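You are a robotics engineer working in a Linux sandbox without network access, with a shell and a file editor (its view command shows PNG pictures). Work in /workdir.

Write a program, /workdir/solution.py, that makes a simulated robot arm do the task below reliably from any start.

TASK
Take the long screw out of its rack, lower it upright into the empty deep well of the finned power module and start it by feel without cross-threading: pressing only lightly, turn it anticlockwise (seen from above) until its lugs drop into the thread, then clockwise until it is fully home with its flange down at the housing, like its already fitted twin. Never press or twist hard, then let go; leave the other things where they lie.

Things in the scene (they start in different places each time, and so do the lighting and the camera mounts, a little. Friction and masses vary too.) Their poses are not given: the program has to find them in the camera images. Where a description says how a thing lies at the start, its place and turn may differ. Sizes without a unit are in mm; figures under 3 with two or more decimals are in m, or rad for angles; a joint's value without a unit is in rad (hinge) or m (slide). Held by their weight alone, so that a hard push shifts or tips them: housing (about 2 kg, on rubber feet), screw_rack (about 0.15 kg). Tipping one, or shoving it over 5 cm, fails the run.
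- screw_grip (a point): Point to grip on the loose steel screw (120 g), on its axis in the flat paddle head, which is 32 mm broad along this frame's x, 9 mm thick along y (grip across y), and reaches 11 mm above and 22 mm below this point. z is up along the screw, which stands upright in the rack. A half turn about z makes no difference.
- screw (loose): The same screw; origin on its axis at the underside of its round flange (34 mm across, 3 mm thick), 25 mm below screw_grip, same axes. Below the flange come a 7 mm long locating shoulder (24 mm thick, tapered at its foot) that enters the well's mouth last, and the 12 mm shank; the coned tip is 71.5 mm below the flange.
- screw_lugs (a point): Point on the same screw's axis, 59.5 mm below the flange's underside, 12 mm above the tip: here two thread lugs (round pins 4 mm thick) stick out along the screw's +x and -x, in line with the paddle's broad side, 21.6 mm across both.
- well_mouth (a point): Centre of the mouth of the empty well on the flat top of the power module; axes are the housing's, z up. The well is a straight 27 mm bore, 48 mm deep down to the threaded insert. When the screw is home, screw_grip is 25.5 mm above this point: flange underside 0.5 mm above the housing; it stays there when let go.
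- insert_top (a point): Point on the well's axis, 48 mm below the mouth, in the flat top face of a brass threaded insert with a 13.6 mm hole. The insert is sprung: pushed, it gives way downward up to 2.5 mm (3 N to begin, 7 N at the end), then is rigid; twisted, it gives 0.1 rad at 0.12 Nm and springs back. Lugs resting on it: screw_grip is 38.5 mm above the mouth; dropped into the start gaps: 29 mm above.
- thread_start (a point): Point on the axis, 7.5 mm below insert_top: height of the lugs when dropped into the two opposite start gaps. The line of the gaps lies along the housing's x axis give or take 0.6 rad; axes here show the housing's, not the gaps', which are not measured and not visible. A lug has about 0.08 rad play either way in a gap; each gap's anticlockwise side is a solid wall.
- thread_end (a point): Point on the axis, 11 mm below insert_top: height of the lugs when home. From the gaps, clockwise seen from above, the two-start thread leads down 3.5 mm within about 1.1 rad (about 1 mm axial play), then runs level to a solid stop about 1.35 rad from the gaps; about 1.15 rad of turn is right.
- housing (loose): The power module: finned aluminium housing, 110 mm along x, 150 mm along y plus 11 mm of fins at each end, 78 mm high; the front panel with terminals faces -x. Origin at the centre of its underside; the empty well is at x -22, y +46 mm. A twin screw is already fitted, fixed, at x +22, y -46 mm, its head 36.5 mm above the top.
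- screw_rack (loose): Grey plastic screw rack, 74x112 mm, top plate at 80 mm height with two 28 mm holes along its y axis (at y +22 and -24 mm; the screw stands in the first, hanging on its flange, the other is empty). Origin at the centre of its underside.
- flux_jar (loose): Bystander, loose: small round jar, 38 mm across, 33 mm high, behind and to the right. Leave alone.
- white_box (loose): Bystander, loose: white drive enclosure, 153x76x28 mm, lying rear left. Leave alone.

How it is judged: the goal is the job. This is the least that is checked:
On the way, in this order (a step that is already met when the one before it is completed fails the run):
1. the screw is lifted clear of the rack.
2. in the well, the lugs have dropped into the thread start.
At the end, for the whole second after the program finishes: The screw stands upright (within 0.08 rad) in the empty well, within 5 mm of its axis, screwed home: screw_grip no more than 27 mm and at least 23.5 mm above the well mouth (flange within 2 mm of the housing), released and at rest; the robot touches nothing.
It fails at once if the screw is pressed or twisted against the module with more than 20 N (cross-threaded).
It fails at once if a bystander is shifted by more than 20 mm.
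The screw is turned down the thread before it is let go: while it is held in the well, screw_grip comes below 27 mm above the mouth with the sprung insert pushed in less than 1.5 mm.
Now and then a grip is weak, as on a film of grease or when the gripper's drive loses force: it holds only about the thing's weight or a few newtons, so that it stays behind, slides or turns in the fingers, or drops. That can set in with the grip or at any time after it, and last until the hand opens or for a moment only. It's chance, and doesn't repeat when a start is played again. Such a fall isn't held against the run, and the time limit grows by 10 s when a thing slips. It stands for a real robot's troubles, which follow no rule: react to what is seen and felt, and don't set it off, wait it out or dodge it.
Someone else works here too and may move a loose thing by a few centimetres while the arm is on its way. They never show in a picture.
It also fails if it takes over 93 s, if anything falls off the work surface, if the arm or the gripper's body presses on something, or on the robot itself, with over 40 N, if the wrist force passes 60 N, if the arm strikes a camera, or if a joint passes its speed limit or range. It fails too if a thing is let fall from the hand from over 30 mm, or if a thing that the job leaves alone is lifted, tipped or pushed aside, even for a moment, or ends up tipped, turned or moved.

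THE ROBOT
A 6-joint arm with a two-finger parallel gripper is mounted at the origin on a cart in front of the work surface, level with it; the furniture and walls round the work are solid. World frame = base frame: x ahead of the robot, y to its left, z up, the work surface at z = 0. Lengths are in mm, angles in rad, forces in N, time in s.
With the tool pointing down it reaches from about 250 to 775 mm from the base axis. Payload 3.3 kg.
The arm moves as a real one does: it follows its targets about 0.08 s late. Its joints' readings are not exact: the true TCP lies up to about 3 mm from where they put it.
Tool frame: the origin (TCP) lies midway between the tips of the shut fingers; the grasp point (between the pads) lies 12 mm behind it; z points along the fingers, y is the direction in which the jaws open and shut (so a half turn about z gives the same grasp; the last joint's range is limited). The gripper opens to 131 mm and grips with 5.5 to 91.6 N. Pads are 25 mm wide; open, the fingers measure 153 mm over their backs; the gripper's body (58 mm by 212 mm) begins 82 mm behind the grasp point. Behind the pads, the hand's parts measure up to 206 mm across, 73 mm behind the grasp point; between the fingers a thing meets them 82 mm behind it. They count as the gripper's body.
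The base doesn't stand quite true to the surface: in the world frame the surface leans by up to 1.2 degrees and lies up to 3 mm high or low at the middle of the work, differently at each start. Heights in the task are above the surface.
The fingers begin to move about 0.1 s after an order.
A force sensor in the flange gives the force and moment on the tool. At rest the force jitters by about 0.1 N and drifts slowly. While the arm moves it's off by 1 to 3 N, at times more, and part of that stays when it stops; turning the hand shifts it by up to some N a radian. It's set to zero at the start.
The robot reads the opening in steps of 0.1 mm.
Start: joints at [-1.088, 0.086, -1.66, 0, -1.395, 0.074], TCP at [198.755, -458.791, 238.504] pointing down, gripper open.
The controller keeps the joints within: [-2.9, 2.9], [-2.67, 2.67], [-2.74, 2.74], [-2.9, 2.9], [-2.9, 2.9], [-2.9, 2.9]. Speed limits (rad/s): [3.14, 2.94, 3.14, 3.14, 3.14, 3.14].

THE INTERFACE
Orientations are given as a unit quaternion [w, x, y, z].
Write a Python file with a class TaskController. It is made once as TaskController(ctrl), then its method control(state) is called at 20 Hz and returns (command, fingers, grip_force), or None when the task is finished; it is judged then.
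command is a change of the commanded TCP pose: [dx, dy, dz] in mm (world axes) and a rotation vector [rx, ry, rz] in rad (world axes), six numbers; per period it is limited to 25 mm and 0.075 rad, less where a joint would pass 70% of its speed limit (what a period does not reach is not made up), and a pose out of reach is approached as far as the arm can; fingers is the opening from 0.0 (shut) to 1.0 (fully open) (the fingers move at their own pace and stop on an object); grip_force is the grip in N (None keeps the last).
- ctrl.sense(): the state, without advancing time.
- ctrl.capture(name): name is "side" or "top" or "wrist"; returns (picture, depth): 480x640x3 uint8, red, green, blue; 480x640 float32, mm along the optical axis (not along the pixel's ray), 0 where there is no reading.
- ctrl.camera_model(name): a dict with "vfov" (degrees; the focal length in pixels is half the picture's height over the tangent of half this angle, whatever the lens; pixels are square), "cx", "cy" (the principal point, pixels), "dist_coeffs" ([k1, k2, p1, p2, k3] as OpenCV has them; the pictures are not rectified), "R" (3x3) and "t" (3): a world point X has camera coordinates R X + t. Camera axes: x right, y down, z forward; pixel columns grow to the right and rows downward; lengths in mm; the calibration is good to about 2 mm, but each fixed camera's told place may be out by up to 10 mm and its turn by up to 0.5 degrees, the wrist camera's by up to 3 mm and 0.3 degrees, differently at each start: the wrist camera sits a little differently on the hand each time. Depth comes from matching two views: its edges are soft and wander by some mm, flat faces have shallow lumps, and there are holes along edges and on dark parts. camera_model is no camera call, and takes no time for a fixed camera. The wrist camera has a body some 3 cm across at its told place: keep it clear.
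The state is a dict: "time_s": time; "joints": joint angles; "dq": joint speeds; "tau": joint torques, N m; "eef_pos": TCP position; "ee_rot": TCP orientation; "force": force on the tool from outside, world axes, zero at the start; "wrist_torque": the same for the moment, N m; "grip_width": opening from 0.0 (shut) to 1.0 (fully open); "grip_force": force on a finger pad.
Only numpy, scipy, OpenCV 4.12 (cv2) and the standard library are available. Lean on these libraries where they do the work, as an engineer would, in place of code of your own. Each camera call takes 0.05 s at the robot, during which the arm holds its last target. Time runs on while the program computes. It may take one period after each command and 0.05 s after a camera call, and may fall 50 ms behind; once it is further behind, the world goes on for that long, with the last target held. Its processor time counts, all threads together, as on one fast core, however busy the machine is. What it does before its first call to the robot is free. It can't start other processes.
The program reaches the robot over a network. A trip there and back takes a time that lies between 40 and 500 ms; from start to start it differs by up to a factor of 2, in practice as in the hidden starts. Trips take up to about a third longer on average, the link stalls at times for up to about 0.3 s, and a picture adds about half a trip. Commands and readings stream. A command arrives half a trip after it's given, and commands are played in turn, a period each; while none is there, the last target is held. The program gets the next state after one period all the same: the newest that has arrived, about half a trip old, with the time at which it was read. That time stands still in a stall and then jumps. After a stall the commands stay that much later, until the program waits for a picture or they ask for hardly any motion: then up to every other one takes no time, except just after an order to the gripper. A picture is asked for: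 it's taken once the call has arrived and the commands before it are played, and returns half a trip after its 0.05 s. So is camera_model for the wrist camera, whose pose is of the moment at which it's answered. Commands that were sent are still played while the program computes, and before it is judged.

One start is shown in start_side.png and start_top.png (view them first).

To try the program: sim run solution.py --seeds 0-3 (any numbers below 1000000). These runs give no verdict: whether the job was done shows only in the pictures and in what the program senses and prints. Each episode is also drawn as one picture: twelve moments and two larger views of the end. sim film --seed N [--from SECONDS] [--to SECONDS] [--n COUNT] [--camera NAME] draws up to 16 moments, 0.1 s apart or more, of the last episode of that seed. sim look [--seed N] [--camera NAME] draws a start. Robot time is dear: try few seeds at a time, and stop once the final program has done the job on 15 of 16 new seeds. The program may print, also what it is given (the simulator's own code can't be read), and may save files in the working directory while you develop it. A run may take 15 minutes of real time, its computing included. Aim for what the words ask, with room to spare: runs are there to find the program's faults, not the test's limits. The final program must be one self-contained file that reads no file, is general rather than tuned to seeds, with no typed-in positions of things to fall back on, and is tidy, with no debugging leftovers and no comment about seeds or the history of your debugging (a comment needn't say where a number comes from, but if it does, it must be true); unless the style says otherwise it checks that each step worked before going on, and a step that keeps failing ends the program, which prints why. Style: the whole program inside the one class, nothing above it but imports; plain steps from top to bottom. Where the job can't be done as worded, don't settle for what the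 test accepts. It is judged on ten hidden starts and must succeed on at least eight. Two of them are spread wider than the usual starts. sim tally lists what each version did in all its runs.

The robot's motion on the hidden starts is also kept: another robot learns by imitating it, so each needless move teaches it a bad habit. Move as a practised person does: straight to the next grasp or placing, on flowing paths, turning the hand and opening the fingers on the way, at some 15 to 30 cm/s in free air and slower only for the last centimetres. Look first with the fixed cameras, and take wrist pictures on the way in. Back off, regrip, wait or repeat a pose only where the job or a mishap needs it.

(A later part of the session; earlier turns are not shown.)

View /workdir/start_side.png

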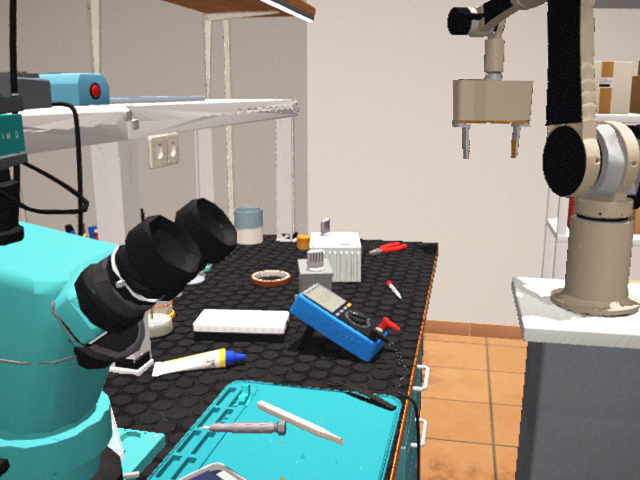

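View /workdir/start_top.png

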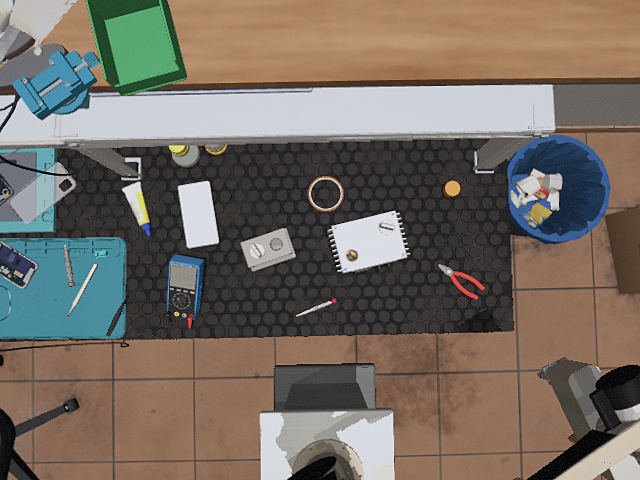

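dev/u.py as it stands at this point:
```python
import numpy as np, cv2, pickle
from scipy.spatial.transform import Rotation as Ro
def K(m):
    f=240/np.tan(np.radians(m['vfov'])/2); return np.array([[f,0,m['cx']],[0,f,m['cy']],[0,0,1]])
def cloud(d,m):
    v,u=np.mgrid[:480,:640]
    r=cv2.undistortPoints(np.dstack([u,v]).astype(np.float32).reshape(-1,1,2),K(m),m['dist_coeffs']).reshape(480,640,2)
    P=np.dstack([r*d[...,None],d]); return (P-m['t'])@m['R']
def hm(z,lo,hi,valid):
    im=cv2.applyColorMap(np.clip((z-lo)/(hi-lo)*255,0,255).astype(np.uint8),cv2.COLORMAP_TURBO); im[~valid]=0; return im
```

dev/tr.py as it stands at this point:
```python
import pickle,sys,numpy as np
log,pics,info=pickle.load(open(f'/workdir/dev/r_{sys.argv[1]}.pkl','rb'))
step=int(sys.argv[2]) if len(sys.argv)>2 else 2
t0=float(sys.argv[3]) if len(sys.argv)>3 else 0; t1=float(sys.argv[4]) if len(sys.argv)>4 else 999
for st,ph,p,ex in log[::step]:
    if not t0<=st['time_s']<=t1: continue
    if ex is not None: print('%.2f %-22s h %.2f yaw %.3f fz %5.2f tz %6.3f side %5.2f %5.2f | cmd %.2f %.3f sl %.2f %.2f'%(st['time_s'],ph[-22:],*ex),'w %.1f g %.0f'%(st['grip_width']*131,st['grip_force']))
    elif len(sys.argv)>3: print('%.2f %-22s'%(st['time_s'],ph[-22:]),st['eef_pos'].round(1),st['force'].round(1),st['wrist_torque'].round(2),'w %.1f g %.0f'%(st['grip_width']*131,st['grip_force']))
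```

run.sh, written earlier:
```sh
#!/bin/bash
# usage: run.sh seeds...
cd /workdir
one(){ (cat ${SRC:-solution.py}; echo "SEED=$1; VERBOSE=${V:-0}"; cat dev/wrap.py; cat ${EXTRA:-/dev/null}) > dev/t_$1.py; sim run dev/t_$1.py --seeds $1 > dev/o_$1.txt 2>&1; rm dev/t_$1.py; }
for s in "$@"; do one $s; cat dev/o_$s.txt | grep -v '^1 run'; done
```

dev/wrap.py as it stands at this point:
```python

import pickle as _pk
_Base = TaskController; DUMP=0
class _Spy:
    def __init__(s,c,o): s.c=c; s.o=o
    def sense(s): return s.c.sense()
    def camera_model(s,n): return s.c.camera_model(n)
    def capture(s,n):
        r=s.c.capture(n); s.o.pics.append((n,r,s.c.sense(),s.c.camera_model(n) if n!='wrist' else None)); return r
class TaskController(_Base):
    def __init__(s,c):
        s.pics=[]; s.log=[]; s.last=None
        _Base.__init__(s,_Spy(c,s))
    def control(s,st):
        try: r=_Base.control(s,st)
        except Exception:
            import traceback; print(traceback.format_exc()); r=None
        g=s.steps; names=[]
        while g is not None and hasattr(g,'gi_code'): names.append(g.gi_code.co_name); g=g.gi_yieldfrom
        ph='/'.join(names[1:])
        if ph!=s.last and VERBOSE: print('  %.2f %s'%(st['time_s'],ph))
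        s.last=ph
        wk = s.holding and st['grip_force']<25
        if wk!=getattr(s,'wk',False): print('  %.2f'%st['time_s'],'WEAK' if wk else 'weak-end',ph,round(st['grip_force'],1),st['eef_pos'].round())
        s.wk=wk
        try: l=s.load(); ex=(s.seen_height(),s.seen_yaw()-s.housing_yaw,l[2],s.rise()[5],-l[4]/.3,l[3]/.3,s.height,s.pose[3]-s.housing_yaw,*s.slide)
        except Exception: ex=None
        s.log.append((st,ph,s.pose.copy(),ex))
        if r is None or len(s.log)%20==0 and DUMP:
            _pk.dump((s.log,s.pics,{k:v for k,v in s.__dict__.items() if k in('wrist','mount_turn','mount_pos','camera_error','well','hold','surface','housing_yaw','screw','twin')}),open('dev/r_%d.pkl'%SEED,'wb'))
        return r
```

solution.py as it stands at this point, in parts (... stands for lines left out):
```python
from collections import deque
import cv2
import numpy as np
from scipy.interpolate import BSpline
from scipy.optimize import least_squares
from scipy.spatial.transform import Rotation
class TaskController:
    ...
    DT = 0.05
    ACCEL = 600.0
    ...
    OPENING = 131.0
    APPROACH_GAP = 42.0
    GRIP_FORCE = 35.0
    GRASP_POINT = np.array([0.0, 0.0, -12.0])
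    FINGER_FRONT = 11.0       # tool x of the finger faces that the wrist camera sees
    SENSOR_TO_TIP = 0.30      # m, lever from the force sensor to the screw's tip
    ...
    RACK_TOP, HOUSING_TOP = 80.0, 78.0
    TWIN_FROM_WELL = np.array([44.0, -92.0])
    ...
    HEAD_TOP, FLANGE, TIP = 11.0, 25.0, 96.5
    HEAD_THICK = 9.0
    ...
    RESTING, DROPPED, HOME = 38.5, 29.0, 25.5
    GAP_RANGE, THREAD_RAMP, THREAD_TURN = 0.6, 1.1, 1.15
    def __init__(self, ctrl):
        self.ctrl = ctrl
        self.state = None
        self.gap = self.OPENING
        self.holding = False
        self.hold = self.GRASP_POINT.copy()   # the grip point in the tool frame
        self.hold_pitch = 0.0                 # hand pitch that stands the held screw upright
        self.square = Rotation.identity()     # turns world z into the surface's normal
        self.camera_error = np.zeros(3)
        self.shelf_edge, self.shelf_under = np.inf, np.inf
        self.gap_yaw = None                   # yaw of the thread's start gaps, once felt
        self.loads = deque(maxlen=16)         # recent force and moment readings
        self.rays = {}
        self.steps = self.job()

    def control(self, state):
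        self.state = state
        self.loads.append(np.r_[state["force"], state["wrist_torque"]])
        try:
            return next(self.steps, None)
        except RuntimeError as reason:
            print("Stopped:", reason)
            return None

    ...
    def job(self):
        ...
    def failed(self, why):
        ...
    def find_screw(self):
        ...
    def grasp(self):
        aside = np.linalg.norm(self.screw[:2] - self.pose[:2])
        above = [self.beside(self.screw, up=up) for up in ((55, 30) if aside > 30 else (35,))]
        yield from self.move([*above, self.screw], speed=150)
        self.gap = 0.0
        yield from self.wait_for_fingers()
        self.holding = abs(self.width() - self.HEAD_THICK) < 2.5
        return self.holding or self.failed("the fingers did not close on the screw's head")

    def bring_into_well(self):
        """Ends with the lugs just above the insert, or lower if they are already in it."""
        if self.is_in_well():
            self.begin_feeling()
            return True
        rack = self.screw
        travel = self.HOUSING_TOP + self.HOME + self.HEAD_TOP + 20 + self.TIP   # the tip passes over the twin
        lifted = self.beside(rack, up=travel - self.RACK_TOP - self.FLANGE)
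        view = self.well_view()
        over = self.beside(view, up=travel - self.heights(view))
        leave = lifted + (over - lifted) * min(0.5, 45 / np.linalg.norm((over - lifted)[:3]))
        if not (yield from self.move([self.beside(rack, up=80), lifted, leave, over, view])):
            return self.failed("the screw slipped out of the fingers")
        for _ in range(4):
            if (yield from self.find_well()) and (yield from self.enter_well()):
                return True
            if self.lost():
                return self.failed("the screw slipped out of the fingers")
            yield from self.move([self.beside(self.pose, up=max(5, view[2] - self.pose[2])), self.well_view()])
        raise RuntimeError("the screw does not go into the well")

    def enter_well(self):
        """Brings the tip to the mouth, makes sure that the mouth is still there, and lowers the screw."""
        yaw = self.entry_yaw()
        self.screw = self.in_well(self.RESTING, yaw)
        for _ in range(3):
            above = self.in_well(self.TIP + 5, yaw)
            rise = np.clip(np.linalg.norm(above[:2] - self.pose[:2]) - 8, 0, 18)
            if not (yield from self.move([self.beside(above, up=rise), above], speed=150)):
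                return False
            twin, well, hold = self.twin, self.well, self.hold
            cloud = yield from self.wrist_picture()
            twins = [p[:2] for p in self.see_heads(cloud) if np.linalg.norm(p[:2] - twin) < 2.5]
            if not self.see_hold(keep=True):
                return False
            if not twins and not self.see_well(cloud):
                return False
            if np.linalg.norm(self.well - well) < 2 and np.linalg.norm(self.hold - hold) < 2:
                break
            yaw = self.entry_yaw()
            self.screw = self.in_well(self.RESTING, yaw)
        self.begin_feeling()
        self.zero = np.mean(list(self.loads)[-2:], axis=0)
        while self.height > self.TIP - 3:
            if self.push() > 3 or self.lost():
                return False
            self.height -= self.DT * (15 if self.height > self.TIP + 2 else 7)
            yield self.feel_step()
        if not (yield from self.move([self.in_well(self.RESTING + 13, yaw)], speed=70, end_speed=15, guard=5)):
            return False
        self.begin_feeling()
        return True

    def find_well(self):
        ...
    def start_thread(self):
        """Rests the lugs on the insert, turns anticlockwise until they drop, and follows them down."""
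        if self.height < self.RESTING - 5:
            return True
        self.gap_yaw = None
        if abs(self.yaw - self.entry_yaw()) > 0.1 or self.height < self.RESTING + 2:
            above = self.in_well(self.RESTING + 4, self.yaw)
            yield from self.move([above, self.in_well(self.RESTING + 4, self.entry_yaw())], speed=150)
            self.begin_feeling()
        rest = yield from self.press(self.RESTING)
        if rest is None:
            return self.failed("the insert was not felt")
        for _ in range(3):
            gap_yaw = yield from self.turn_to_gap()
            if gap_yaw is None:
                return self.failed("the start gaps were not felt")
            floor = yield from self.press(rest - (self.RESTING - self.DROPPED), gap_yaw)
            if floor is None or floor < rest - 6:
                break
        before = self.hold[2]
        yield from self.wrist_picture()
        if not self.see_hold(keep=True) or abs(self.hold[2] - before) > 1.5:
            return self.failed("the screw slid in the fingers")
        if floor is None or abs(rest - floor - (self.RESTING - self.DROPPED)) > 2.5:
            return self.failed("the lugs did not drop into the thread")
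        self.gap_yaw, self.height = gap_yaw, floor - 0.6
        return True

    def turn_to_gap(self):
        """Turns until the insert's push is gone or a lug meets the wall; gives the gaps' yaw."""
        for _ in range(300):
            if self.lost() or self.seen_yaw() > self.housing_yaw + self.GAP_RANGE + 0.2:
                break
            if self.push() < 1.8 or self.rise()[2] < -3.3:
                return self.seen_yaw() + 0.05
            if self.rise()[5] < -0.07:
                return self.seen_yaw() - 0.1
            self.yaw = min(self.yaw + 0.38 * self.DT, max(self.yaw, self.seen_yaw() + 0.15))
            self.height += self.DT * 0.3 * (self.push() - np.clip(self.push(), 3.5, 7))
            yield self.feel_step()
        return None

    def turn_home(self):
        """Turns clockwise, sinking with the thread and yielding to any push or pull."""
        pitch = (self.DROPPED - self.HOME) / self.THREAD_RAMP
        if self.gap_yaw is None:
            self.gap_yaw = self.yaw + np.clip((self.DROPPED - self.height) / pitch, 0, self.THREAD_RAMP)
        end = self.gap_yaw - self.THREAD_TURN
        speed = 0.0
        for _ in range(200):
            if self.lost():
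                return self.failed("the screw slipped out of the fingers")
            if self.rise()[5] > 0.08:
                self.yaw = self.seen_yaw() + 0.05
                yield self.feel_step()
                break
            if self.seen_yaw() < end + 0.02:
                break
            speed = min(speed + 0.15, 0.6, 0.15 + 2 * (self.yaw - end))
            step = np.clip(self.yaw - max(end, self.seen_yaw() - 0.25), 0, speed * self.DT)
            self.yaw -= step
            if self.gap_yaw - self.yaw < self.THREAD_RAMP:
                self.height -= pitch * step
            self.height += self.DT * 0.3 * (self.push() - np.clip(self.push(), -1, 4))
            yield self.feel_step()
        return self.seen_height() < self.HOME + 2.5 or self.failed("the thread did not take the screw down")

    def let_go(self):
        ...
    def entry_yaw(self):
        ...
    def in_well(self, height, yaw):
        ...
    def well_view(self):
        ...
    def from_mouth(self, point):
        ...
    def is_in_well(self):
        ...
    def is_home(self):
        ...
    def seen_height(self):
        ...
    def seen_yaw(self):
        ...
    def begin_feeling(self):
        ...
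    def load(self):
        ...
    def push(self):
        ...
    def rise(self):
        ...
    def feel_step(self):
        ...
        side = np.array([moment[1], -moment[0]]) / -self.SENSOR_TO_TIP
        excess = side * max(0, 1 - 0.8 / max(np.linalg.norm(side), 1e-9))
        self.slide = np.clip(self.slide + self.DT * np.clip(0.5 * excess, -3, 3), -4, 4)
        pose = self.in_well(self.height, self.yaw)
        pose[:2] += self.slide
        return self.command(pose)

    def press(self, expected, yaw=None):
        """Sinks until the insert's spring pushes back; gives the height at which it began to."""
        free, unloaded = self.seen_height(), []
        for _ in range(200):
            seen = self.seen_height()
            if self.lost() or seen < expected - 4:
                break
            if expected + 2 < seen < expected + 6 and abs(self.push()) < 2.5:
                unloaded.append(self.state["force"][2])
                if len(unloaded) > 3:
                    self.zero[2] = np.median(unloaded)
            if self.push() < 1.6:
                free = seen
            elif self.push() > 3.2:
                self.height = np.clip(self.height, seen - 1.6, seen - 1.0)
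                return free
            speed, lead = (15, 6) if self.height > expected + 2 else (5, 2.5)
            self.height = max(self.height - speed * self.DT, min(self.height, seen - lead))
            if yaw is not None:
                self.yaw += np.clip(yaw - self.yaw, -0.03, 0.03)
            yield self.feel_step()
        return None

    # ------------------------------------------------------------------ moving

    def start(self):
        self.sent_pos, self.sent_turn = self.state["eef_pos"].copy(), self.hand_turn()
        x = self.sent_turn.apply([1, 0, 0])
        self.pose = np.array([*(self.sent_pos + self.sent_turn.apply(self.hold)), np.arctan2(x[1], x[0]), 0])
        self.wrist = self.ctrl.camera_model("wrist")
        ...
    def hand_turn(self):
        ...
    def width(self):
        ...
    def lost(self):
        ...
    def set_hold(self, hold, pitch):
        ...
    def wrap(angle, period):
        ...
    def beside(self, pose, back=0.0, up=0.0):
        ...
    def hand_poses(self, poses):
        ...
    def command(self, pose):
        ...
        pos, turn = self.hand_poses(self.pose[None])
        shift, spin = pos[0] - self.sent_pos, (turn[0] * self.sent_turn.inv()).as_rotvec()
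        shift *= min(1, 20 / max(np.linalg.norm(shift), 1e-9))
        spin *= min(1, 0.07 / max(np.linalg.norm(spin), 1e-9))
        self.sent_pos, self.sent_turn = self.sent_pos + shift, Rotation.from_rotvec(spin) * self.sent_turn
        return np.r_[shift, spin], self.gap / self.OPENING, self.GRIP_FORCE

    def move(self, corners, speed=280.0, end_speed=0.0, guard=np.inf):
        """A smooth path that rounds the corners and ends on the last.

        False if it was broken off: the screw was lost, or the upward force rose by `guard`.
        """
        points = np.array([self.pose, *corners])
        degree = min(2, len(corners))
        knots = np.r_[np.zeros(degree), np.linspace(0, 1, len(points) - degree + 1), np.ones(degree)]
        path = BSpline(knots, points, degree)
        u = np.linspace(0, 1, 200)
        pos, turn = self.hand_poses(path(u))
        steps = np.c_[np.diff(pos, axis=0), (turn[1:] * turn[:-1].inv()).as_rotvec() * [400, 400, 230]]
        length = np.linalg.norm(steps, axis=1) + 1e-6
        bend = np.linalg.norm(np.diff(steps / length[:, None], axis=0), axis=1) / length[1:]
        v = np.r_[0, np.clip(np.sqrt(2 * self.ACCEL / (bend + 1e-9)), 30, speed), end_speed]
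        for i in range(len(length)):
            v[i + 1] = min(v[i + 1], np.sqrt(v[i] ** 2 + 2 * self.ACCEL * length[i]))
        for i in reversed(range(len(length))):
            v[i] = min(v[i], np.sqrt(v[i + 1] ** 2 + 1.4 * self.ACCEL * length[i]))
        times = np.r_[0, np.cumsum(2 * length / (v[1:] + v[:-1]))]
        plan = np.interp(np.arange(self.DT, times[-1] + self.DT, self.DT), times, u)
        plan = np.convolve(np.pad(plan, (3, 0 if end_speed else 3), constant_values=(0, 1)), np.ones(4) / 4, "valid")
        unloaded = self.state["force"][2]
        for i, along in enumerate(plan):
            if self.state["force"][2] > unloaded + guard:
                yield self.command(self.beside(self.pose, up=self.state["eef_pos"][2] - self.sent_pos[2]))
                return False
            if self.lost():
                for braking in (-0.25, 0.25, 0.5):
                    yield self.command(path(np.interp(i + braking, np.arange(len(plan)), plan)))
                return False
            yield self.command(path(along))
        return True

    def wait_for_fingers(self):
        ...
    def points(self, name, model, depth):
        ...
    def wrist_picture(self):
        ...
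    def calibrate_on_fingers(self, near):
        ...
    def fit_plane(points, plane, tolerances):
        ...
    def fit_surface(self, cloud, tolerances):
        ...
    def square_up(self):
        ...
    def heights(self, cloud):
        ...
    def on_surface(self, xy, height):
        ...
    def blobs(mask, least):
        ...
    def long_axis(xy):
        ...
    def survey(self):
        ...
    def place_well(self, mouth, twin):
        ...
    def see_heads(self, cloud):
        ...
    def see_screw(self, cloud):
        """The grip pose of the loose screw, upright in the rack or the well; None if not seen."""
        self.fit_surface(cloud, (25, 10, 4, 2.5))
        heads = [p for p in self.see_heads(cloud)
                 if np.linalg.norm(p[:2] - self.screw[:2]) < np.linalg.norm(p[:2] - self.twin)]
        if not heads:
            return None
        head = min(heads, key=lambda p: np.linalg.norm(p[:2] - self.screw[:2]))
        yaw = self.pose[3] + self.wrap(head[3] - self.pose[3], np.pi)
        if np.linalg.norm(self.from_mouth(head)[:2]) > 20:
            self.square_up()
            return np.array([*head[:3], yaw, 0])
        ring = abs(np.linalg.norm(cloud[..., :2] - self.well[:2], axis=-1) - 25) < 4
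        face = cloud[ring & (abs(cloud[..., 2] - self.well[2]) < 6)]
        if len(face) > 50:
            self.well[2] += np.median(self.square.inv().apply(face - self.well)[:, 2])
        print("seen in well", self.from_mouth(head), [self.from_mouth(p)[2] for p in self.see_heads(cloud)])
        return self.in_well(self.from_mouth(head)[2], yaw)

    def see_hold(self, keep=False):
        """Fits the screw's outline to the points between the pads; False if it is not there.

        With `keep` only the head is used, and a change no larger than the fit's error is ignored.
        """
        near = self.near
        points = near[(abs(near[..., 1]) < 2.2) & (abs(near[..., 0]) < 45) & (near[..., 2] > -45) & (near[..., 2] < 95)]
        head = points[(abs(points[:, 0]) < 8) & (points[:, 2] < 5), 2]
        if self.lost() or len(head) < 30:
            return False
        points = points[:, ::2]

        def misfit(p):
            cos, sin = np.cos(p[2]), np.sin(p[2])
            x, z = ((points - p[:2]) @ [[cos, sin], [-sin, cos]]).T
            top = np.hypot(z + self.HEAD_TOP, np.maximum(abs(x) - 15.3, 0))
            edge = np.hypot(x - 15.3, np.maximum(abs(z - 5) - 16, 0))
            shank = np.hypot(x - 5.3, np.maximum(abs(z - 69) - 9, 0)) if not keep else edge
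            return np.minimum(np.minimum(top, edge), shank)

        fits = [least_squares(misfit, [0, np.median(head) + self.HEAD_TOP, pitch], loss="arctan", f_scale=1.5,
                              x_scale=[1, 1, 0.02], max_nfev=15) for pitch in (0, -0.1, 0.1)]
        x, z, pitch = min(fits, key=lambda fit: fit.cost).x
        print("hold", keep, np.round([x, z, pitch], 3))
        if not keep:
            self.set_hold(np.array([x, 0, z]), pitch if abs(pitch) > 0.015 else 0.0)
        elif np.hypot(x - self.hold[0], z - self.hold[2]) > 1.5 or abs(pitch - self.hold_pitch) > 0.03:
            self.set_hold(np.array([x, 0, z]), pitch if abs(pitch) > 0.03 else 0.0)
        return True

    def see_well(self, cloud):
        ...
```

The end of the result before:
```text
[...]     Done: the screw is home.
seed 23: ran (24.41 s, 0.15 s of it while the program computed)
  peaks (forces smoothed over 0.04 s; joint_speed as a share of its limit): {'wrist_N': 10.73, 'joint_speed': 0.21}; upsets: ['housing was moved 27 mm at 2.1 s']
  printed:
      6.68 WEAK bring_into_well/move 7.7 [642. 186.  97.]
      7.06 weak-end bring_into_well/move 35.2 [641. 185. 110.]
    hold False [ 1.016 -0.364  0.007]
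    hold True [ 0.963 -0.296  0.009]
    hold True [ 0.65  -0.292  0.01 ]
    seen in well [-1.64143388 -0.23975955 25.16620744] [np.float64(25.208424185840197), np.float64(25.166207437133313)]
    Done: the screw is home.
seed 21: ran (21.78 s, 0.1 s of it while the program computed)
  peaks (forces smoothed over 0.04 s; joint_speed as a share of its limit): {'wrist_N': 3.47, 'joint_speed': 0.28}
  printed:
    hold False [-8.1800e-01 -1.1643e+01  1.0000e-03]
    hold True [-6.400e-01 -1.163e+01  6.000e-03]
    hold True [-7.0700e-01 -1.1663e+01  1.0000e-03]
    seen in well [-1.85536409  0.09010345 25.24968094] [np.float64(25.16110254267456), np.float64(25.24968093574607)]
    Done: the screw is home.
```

```bash
cd /workdir/dev; cat > v5.py <<'E'
from u import *
for sd,t in [(2,9.4),(3,2.8),(8,8.5),(9,7.7),(23,2.1)]:
    log,pics,I=pickle.load(open(f'r_{sd}.pkl','rb'))
    T=np.array([l[0]['time_s'] for l in log]); P=np.array([l[0]['eef_pos'] for l in log])
    p=np.array([np.interp(t,T,P[:,i]) for i in range(3)]); d=p-I['well']; c=(I['well'][:2]+I['twin'])/2
    print(sd,d.round(),np.linalg.norm(d).round(),'centre',np.linalg.norm(p[:2]-c).round(),[round(q[2]['time_s'],2) for q in pics])
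E
python3 v5.py; python3 tr.py 23 4 5.5 30
```

```bash
cd /workdir; sim film --seed 23 --from 4 --to 8.5 --n 12 --camera side
```

```text
2 [-15.  20. 115.] 117.0 centre 74.0 [0.35, 4.23, 8.88, 10.03, 10.9, 18.88, 22.82]
3 [-140. -255.   85.] 303.0 centre 266.0 [0.27, 3.11, 7.32, 8.43, 16.46, 20.43]
8 [-12. -11. 100.] 102.0 centre 51.0 [0.27, 4.08, 7.89, 8.94, 9.79, 16.25, 20.2]
9 [ 19.  21. 105.] 108.0 centre 63.0 [0.2, 2.77, 7.18, 8.21, 9.08, 17.51, 21.34]
23 [-195. -153.  121.] 276.0 centre 230.0 [0.28, 4.42, 9.94, 11.14, 18.99, 23.0]
5.58 grasp/move             [640.7 187.3 124.2] [-0.8  1.8 -0.3] [-0.01 -0.    0.06] w 42.0 g 0
5.78 grasp/move             [642.1 186.5 117.3] [-1.7  1.7  0.8] [-0.01  0.03  0.07] w 42.0 g 0
5.95 grasp/move             [643.  186.4 106.1] [-2.4  1.8  0.6] [ 0.01 -0.02  0.07] w 42.0 g 0
6.16 grasp/wait_for_fingers [642.  185.8  96.7] [-0.9  1.1  0.2] [ 0.01 -0.01  0.06] w 42.0 g 0
6.38 grasp/wait_for_fingers [642.3 185.9  96.7] [-0.7  1.4  0.1] [0.   0.   0.06] w 24.0 g 0
6.58 bring_into_well/move   [642.3 186.   96.7] [-0.5  1.1  0.3] [-0.05 -0.04  0.04] w 8.8 g 35
6.77 bring_into_well/move   [642.3 186.   96.7] [-0.7  1.   0. ] [-0.03 -0.    0.05] w 8.9 g 5
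6.98 bring_into_well/move   [640.3 185.3 101. ] [-0.9  1.7 -2.5] [ 0.04 -0.01  0.05] w 8.9 g 5
7.06 bring_into_well/move   [640.7 185.5 109.7] [-0.6  2.6 -2.2] [0.07 0.08 0.04] w 8.7 g 35
7.38 bring_into_well/move   [641.  184.5 130.5] [-1.   1.3 -0.7] [-0.05  0.14  0.05] w 8.7 g 35
7.58 bring_into_well/move   [636.3 184.8 130.6] [-0.4  1.3 -2.2] [-0.01  0.22  0.06] w 8.7 g 35
7.78 bring_into_well/move   [630.3 185.1 139.1] [-1.2  1.5 -2.4] [-0.01  0.28  0.06] w 8.7 g 35
7.97 bring_into_well/move   [626.7 185.3 153.8] [-0.5  1.4 -3.6] [-0.02  0.28  0.05] w 8.7 g 35
8.18 bring_into_well/move   [622.  185.8 197.4] [-1.3  2.3 -0.3] [0.07 0.23 0.07] w 8.7 g 35
8.38 bring_into_well/move   [615.2 175.8 220.9] [-1.3  2.8 -2. ] [0.12 0.33 0.08] w 8.7 g 35
8.57 bring_into_well/move   [607.4 135.9 224.4] [-0.9  0.5 -1.8] [0.   0.17 0.06] w 8.7 g 35
8.78 bring_into_well/move   [597.2  90.8 224.4] [-0.7 -0.2 -1.1] [-0.04  0.08  0.05] w 8.7 g 35
8.98 bring_into_well/move   [588.7  57.1 225.4] [ 0.8 -0.4 -1. ] [-0.06  0.07  0.03] w 8.7 g 35
9.18 bring_into_well/move   [585.3  36.5 224. ] [ 1.5  1.9 -0.1] [ 0.09 -0.16  0.04] w 8.7 g 35
9.38 bring_into_well/move   [571.5   7.9 216.3] [ 0.3 -1.  -0.2] [-0.04  0.03  0.02] w 8.7 g 35
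10.02 o_well/enter_well/move [564.9 -11.7 197.4] [ 0.2 -0.1 -1.2] [0.01 0.02 0.  ] w 8.7 g 35
10.23 o_well/enter_well/move [565.  -11.4 196.7] [ 0.7  0.3 -0.5] [ 0.02 -0.01  0.  ] w 8.7 g 35
10.45 o_well/enter_well/move [573.6 -10.7 196.2] [-0.6  1.1 -0.8] [0.02 0.02 0.01] w 8.7 g 35
10.64 o_well/enter_well/move [584.3  -8.6 194.8] [-1.4  0.4 -3.5] [ 0.01  0.19 -0.  ] w 8.7 g 35
10.85 ter_well/wrist_picture [586.7  -6.  185.6] [-0.2 -0.  -2.1] [ 0.03  0.05 -0.02] w 8.7 g 35
11.30 g_into_well/enter_well h 101.88 yaw -0.960 fz  1.02 tz -0.010 side  0.03 -0.05 | cmd 98.50 -0.960 sl 0.00 0.00 w 8.7 g 35
11.49 g_into_well/enter_well h 100.77 yaw -0.960 fz  0.98 tz  0.002 side  0.07 -0.06 | cmd 97.10 -0.960 sl 0.00 0.00 w 8.7 g 35
11.70 g_into_well/enter_well h 99.52 yaw -0.960 fz  0.88 tz  0.000 side  0.07 -0.04 | cmd 95.70 -0.960 sl 0.00 0.00 w 8.7 g 35
11.89 g_into_well/enter_well h 98.28 yaw -0.960 fz  1.09 tz  0.001 side  0.05 -0.01 | cmd 94.30 -0.960 sl 0.00 0.00 w 8.7 g 35
12.09 o_well/enter_well/move h 95.54 yaw -0.960 fz  0.70 tz  0.008 side  0.06 -0.02 | cmd 93.25 -0.960 sl 0.00 0.00 w 8.7 g 35
12.30 o_well/enter_well/move h 93.77 yaw -0.960 fz  0.74 tz  0.008 side  0.05 -0.04 | cmd 93.25 -0.960 sl 0.00 0.00 w 8.7 g 35
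12.50 o_well/enter_well/move h 89.31 yaw -0.960 fz  1.84 tz -0.004 side  0.08 -0.05 | cmd 93.25 -0.960 sl 0.00 0.00 w 8.7 g 35
12.68 o_well/enter_well/move h 76.58 yaw -0.960 fz  0.90 tz -0.003 side  0.05 -0.05 | cmd 93.25 -0.960 sl 0.00 0.00 w 8.7 g 35
12.78 start_thread/press     h 68.76 yaw -0.960 fz  0.28 tz  0.004 side -0.00  0.00 | cmd 52.91 -0.960 sl 0.00 0.00 w 8.7 g 35
13.09 start_thread/press     h 56.46 yaw -0.960 fz -0.27 tz -0.004 side  0.01  0.01 | cmd 50.66 -0.960 sl 0.00 0.00 w 8.7 g 35
13.30 start_thread/press     h 52.34 yaw -0.960 fz -0.50 tz -0.011 side  0.05  0.02 | cmd 47.85 -0.960 sl 0.00 0.00 w 8.7 g 35
13.49 start_thread/press     h 48.48 yaw -0.959 fz -0.57 tz -0.006 side -0.01  0.03 | cmd 44.85 -0.960 sl 0.00 0.00 w 8.7 g 35
13.69 start_thread/press     h 46.65 yaw -0.960 fz -1.13 tz -0.013 side  0.08  0.03 | cmd 41.85 -0.960 sl 0.00 0.00 w 8.7 g 35
13.89 start_thread/press     h 44.00 yaw -0.959 fz -0.49 tz -0.002 side -0.28  0.18 | cmd 40.35 -0.960 sl 0.00 0.00 w 8.7 g 35
14.08 start_thread/press     h 41.27 yaw -0.958 fz -0.30 tz -0.004 side  0.13  0.01 | cmd 39.60 -0.960 sl 0.00 0.00 w 8.7 g 35
14.28 start_thread/press     h 40.61 yaw -0.959 fz -0.19 tz  0.009 side  0.10  0.30 | cmd 38.60 -0.960 sl 0.00 0.00 w 8.7 g 35
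14.50 start_thread/press     h 40.00 yaw -0.960 fz -0.06 tz  0.012 side  0.34  0.38 | cmd 37.60 -0.960 sl 0.00 0.00 w 8.7 g 35
14.69 start_thread/press     h 39.33 yaw -0.960 fz  0.02 tz  0.013 side  0.24  0.35 | cmd 36.83 -0.960 sl 0.00 0.00 w 8.7 g 35
14.89 start_thread/press     h 38.91 yaw -0.960 fz  1.96 tz -0.016 side -0.60  0.46 | cmd 36.41 -0.960 sl 0.00 0.00 w 8.7 g 35
15.08 start_thread/press     h 37.84 yaw -0.960 fz  3.11 tz -0.025 side -0.32  0.39 | cmd 35.45 -0.960 sl -0.00 0.00 w 8.7 g 35
15.29 art_thread/turn_to_gap h 36.82 yaw -0.960 fz  4.59 tz  0.002 side -0.12  0.36 | cmd 36.02 -0.884 sl -0.00 0.00 w 8.7 g 35
15.49 art_thread/turn_to_gap h 36.45 yaw -0.913 fz  5.91 tz  0.005 side -0.10  0.26 | cmd 36.02 -0.808 sl -0.00 0.00 w 8.7 g 35
15.69 art_thread/turn_to_gap h 36.44 yaw -0.837 fz  5.01 tz  0.009 side -0.19  0.18 | cmd 36.02 -0.732 sl -0.00 0.00 w 8.7 g 35
15.90 art_thread/turn_to_gap h 36.33 yaw -0.758 fz  6.15 tz  0.019 side -0.15  0.08 | cmd 36.02 -0.656 sl -0.00 0.00 w 8.7 g 35
16.07 art_thread/turn_to_gap h 36.22 yaw -0.691 fz  5.68 tz  0.018 side -0.05 -0.02 | cmd 36.02 -0.580 sl -0.00 0.00 w 8.7 g 35
16.28 art_thread/turn_to_gap h 36.17 yaw -0.612 fz  6.21 tz  0.010 side -0.07 -0.03 | cmd 36.02 -0.504 sl -0.00 0.00 w 8.7 g 35
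16.48 art_thread/turn_to_gap h 36.13 yaw -0.536 fz  6.91 tz  0.027 side -0.09  0.19 | cmd 36.02 -0.428 sl -0.00 0.00 w 8.7 g 35
16.69 art_thread/turn_to_gap h 36.02 yaw -0.457 fz  5.81 tz  0.059 side  0.07  0.12 | cmd 36.02 -0.352 sl -0.00 0.00 w 8.7 g 35
16.90 art_thread/turn_to_gap h 35.81 yaw -0.378 fz  5.39 tz  0.067 side  0.21  0.02 | cmd 36.02 -0.276 sl -0.00 0.00 w 8.7 g 35
17.09 start_thread/press     h 35.55 yaw -0.305 fz  2.95 tz  0.090 side  0.28 -0.07 | cmd 35.27 -0.249 sl -0.00 0.00 w 8.7 g 35
17.27 start_thread/press     h 35.15 yaw -0.236 fz  0.00 tz  0.048 side  0.46 -0.27 | cmd 32.27 -0.255 sl -0.00 0.00 w 8.7 g 35
17.49 start_thread/press     h 33.93 yaw -0.254 fz  0.18 tz -0.005 side -0.05 -0.17 | cmd 30.77 -0.255 sl -0.00 0.00 w 8.7 g 35
17.69 start_thread/press     h 30.99 yaw -0.255 fz -0.28 tz -0.034 side  0.16  0.02 | cmd 29.95 -0.255 sl -0.00 0.00 w 8.7 g 35
17.86 start_thread/press     h 30.82 yaw -0.255 fz -0.23 tz -0.011 side  0.11 -0.00 | cmd 28.95 -0.255 sl -0.00 0.00 w 8.7 g 35
18.10 start_thread/press     h 29.80 yaw -0.255 fz -0.20 tz -0.011 side -0.05  0.06 | cmd 27.95 -0.255 sl -0.00 0.00 w 8.7 g 35
18.29 start_thread/press     h 29.40 yaw -0.255 fz  1.62 tz -0.000 side -0.36  0.07 | cmd 26.95 -0.255 sl -0.00 0.00 w 8.7 g 35
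18.50 start_thread/press     h 28.40 yaw -0.255 fz  2.80 tz -0.003 side -0.50  0.11 | cmd 25.97 -0.255 sl -0.00 0.00 w 8.7 g 35
19.05 turn_home              h 26.57 yaw -0.255 fz  5.85 tz -0.004 side -0.68  0.12 | cmd 28.87 -0.277 sl -0.00 0.00 w 8.7 g 35
19.24 turn_home              h 26.56 yaw -0.268 fz  8.03 tz -0.005 side -0.74  0.27 | cmd 28.74 -0.390 sl -0.00 0.00 w 8.7 g 35
19.45 turn_home              h 26.53 yaw -0.366 fz  5.21 tz -0.019 side -0.64  0.58 | cmd 28.51 -0.510 sl -0.01 0.00 w 8.7 g 35
19.65 turn_home              h 26.52 yaw -0.484 fz  5.23 tz -0.041 side -0.32  0.11 | cmd 28.21 -0.630 sl -0.01 0.00 w 8.7 g 35
19.84 turn_home              h 26.52 yaw -0.599 fz  4.34 tz -0.044 side -0.01  0.18 | cmd 27.86 -0.750 sl -0.01 0.00 w 8.7 g 35
20.05 turn_home              h 26.52 yaw -0.724 fz  3.12 tz -0.034 side  0.17  0.34 | cmd 27.48 -0.870 sl -0.01 0.00 w 8.7 g 35
20.23 turn_home              h 26.53 yaw -0.830 fz  3.37 tz -0.027 side  0.30  0.52 | cmd 27.10 -0.990 sl -0.01 0.00 w 8.7 g 35
20.43 turn_home              h 26.23 yaw -0.955 fz  3.07 tz -0.032 side  0.53  0.75 | cmd 26.72 -1.110 sl -0.01 0.01 w 8.7 g 35
20.62 turn_home              h 25.81 yaw -1.070 fz  3.72 tz -0.035 side  1.12  0.90 | cmd 26.34 -1.228 sl 0.03 0.04 w 8.7 g 35
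20.85 turn_home              h 25.77 yaw -1.204 fz  8.45 tz -0.002 side  1.99  1.07 | cmd 26.22 -1.315 sl 0.13 0.10 w 8.7 g 35
21.02 turn_home              h 25.70 yaw -1.285 fz 11.44 tz  0.011 side  2.47  1.40 | cmd 26.53 -1.371 sl 0.29 0.19 w 8.7 g 35
21.24 turn_home              h 25.74 yaw -1.359 fz  9.76 tz  0.009 side  2.12  1.44 | cmd 26.92 -1.405 sl 0.45 0.29 w 8.7 g 35
21.44 et_go/wait_for_fingers h 37.39 yaw -1.400 fz  8.14 tz -0.029 side  1.84  1.34 | cmd 27.07 -1.405 sl 0.52 0.34 w 8.7 g 35
21.64 et_go/wait_for_fingers h 37.34 yaw -1.407 fz  4.94 tz -0.039 side  0.81  0.65 | cmd 27.07 -1.405 sl 0.52 0.34 w 9.6 g 0
21.85 find_screw/move        h 36.94 yaw -1.407 fz  0.47 tz -0.056 side  0.13  0.00 | cmd 27.07 -1.405 sl 0.52 0.34 w 40.3 g 0
22.03 find_screw/move        h 38.47 yaw -1.407 fz  0.61 tz -0.031 side  0.13  0.04 | cmd 27.07 -1.405 sl 0.52 0.34 w 42.0 g 0
22.24 find_screw/move        h 49.02 yaw -1.407 fz -0.10 tz -0.007 side  0.10 -0.04 | cmd 27.07 -1.405 sl 0.52 0.34 w 42.0 g 0
22.43 find_screw/move        h 72.48 yaw -1.407 fz  1.69 tz -0.002 side  0.20 -0.04 | cmd 27.07 -1.405 sl 0.52 0.34 w 42.0 g 0
22.63 find_screw/move        h 86.61 yaw -1.405 fz  0.98 tz -0.006 side -0.02  0.13 | cmd 27.07 -1.405 sl 0.52 0.34 w 42.0 g 0
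```

```text
picture: /workdir/pics/part_1_23.png
```

View /workdir/pics/part_1_23.png

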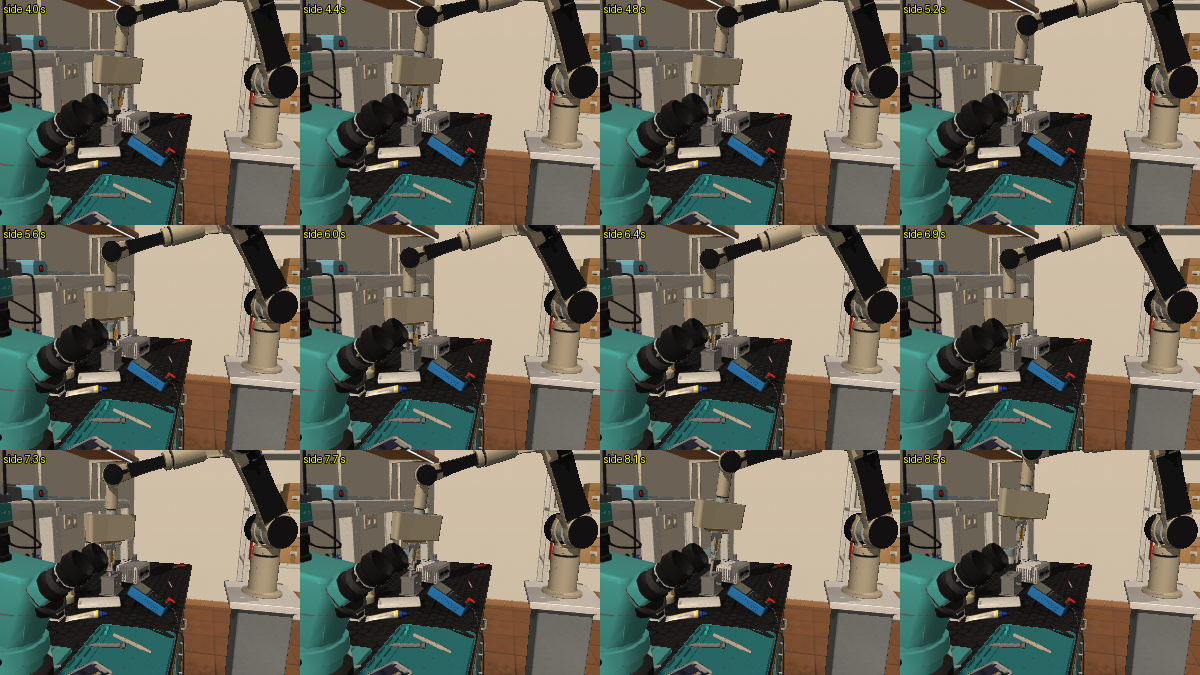

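```bash
cd /workdir; cat > dev/ed.py <<'E'
class Ed:
    def __init__(s,f='/workdir/solution.py'): s.f=f; s.s=open(f).read()
    def rep(s,a,b):
        assert s.s.count(a)==1,(s.s.count(a),a); s.s=s.s.replace(a,b)
    def between(s,a,b,new):
        i=s.s.index(a); j=s.s.index(b,i); s.s=s.s[:i]+new+s.s[j:]
    def save(s): open(s.f,'w').write(s.s)
E
cat > dev/edit3.py <<'E'
from ed import Ed
e=Ed()
e.rep('''        self.loads.append(np.r_[state["force"], state["wrist_torque"]])
''','''        self.loads.append(np.r_[state["force"], state["wrist_torque"]])
        weak = self.holding and state["grip_force"] < self.GRIP_FORCE / 2
        self.weakened, self.weak = self.weakened or (weak and not self.weak), weak
''')
e.rep('''        self.holding = False
''','''        self.holding = False
        self.weak = False                     # the pads' force has fallen
        self.weakened = False                 # it has done so since the hold was last measured
''')
e.rep('''        self.holding = abs(self.width() - self.HEAD_THICK) < 2.5
''','''        self.holding, self.weakened = abs(self.width() - self.HEAD_THICK) < 2.5, False
''')
e.rep('''        if not (yield from self.move([self.beside(rack, up=80), lifted, leave, over, view])):
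            return self.failed("the screw slipped out of the fingers")
''','''        if not (yield from self.move([self.beside(rack, up=80), lifted, leave, over, view],
                                     stop=lambda: self.weakened and self.pose[2] < rack[2] + 45)):
            return (yield from self.put_back(rack))
''')
e.rep('''    def enter_well(self):''','''    def put_back(self, rack):
        """Hangs a weakly held screw in its rack again."""
        if not self.lost():
            yield from self.wrist_picture()
            if self.see_hold(keep=True):
                yield from self.move([self.beside(rack, up=1.5)], speed=60, guard=5)
        return self.failed("the screw slipped in the fingers")

    def enter_well(self):''')
e.rep('''        if not (yield from self.move([self.in_well(self.RESTING + 13, yaw)], speed=70, end_speed=15, guard=5)):
            return False
''','''        while not (yield from self.move([self.in_well(self.RESTING + 13, yaw)], speed=70, end_speed=15, guard=5,
                                        stop=lambda: self.weakened)):
            if not self.weakened:
                return False
            yield from self.wrist_picture()
            if not self.see_hold(keep=True):
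                return False
''')
e.between("        rest = yield from self.press(self.RESTING)","    def turn_to_gap",'''        rest = yield from self.press_on_insert()
        if rest is None:
            return self.failed("the insert was not felt")
        self.floor = rest - (self.RESTING - self.DROPPED)
        for _ in range(3):
            gap_yaw = yield from self.turn_to_gap()
            if gap_yaw is None:
                return self.failed("the start gaps were not felt")
            if (yield from self.follow_drop(gap_yaw)):
                break
        else:
            return self.failed("the lugs did not drop into the thread")
        hold = self.hold
        yield from self.wrist_picture()
        if not self.see_hold(keep=True) or abs(self.hold[2] - hold[2]) > 1.5:
            return self.failed("the screw slid in the fingers")
        self.gap_yaw = gap_yaw
        return True

    def press_on_insert(self):
        """Sinks until the insert's spring pushes back; gives the height at which it began to."""
        free, unloaded = self.seen_height(), []
        for _ in range(200):
            seen, push = self.seen_height(), self.push()
            if self.lost() or seen < self.RESTING - 5:
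                break
            if push > 3:
                return free
            if push < 1.6:
                free = seen
                if self.RESTING + 2.5 < seen < self.RESTING + 8:
                    unloaded.append(self.state["force"][2])
                    self.zero[2] = np.median(unloaded) if len(unloaded) > 3 else self.zero[2]
            far = self.height > self.RESTING + 2
            yield self.sink(15 if far else 4 if push < 1.6 else 1.5, lead=6 if far else 3)
        return None

    def follow_drop(self, gap_yaw):
        """Lowers the lugs to the floor of the gaps; False if they meet the insert's top again."""
        for _ in range(100):
            left = self.seen_height() - self.floor
            if left < 0.7 or (self.push() > 2.5 and left < 2.5):
                return True
            if self.lost() or (self.push() > 5 and left > 2.5):
                break
            self.yaw += np.clip(gap_yaw - self.yaw, -0.03, 0.03)
            sure = left < 6
            yield self.sink(6 if not sure else 16 if self.height > self.floor + 0.8 else 2, lead=6 if sure else 3)
        self.height = self.floor + self.RESTING - self.DROPPED - 1.5
        return False

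''')
e.between("    def press(self","    # ------------------------------------------------------------------ moving",'''    def sink(self, speed, lead):
        """A step down, never further than `lead` ahead of the last reading, which may be late."""
        self.height = max(self.height - speed * self.DT, min(self.height, self.seen_height() - lead))
        return self.feel_step()

''')
e.rep('''            self.height -= self.DT * (15 if self.height > self.TIP + 2 else 7)
            yield self.feel_step()
''','''            yield self.sink(15 if self.height > self.TIP + 2 else 6, lead=5 if self.seen_height() > self.TIP + 4 else 3)
''')
e.rep('''        if self.height < self.RESTING - 5:
            return True
''','''        if self.height < self.RESTING - 5:
            self.floor = self.DROPPED
            return True
''')
e.rep('''            self.height += self.DT * 0.3 * (self.push() - np.clip(self.push(), -1, 4))
''','''            high = self.seen_height() - self.floor + pitch * np.clip(self.gap_yaw - self.seen_yaw(), 0, self.THREAD_RAMP)
            excess = self.push() - np.clip(self.push(), -1.5, 3)
            self.height += self.DT * (0.5 * excess if excess else -np.clip(high, -1, 1))
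''')
e.rep("np.clip(self.push(), 3.5, 7)","np.clip(self.push(), 3.8, 6.5)")
e.rep("end_speed=0.0, guard=np.inf):","end_speed=0.0, guard=np.inf, stop=lambda: False):")
e.rep("the screw was lost, or the upward force rose by `guard`.","the screw was lost, the upward force rose by `guard`, or `stop` said so.")
e.rep('''            if self.lost():
                for braking''','''            if self.lost() or stop():
                for braking''')
e.rep('''        near = self.near
        points''','''        near, self.weakened = self.near, False
        points''')
e.rep('''        print("hold", keep, np.round([x, z, pitch], 3))
''','''        if abs(z + 12) > 1.5 or abs(x) > 1.5 or abs(pitch) > 0.015: print("hold", keep, np.round([x, z, pitch], 3))
''')
e.rep('''        print("seen in well", self.from_mouth(head), [self.from_mouth(p)[2] for p in self.see_heads(cloud)])
''','''        print("seen in well", self.from_mouth(head).round(1))
''')
e.save()
w=Ed('/workdir/dev/wrap.py')
w.rep("        s.log.append(","""        if 'turn_home' in ph and ex: s.endinfo='end h-floor %.2f fz %.1f gap %.2f'%(ex[0]-s.floor+3.5,ex[2],s.gap_yaw-s.housing_yaw)
        if r is None: print(getattr(s,'endinfo',''))
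        s.log.append(""")
w.save()
E
cd dev; python3 edit3.py; cd ..; dev/run.sh 23 10 11 12 13 14 15 16 17 18 | grep -v -e drawn -e printed | sed 's/(forces.*limit)//'
```

```text
seed 23: ran (24.36 s, 0.05 s of it while the program computed)
  peaks : {'wrist_N': 2.84, 'joint_speed': 0.21}; upsets: ['housing was moved 27 mm at 2.1 s']
    seen in well [-1.6 -0.2 25.2]
    Done: the screw is home.
    end h-floor 0.02 fz 1.9 gap -0.22
seed 10: ran (22.63 s, 0.15 s of it while the program computed)
  peaks : {'wrist_N': 4.97, 'joint_speed': 0.26}
    seen in well [-1.6 -0.2 25.3]
    Done: the screw is home.
    end h-floor 0.02 fz 2.1 gap 0.16
seed 11: ran (21.73 s, 0.15 s of it while the program computed)
  peaks : {'wrist_N': 2.99, 'joint_speed': 0.23}
    hold True [ -0.27  -11.401  -0.019]
    seen in well [-2.2  0.4 25.3]
    Done: the screw is home.
    end h-floor 0.03 fz 1.7 gap -0.42
seed 12: ran (20.89 s, 0.11 s of it while the program computed)
  peaks : {'wrist_N': 3.06, 'joint_speed': 0.25}
    seen in well [-2.2  0.6 25.3]
    Done: the screw is home.
    end h-floor 0.07 fz 1.9 gap -0.44
seed 13: ran (21.2 s, 0.16 s of it while the program computed)
  peaks : {'wrist_N': 3.05, 'joint_speed': 0.23}; upsets: ['housing was moved 32 mm at 2.5 s']
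    seen in well [-1.2 -0.7 25.2]
    Done: the screw is home.
    end h-floor 0.10 fz 1.6 gap -0.23
seed 14: ran (22.92 s, 0.2 s of it while the program computed)
  peaks : {'wrist_N': 3.74, 'joint_speed': 0.34}
    seen in well [-1.2 -1.8 25.4]
    Done: the screw is home.
    end h-floor 0.06 fz 1.7 gap 0.12
seed 15: ran (23.49 s, 0.2 s of it while the program computed)
  peaks : {'wrist_N': 3.19, 'joint_speed': 0.27}
    hold True [ -0.559 -12.513  -0.023]
    seen in well [-1.6 -1.1 25.4]
    Done: the screw is home.
    end h-floor -0.05 fz 0.3 gap 0.38
seed 16: ran (21.67 s, 0.12 s of it while the program computed)
  peaks : {'wrist_N': 7.02, 'joint_speed': 0.25}; upsets: ['housing was moved 20 mm at 6.0 s']
    seen in well [-1.  -0.1 25.2]
    Done: the screw is home.
    end h-floor -0.32 fz 7.9 gap 0.06
seed 17: ran (24.82 s, 0.11 s of it while the program computed)
  peaks : {'wrist_N': 4.1, 'joint_speed': 0.23}
    seen in well [ 0.1 -0.9 25.3]
    Done: the screw is home.
    end h-floor 0.07 fz 1.4 gap 0.46
seed 18: ran (23.13 s, 0.1 s of it while the program computed)
  peaks : {'wrist_N': 3.11, 'joint_speed': 0.38}; upsets: ['housing was moved 35 mm at 7.8 s']
    seen in well [-1.6 -0.7 25.4]
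    Done: the screw is home.
    end h-floor 0.09 fz 1.7 gap 0.33
```

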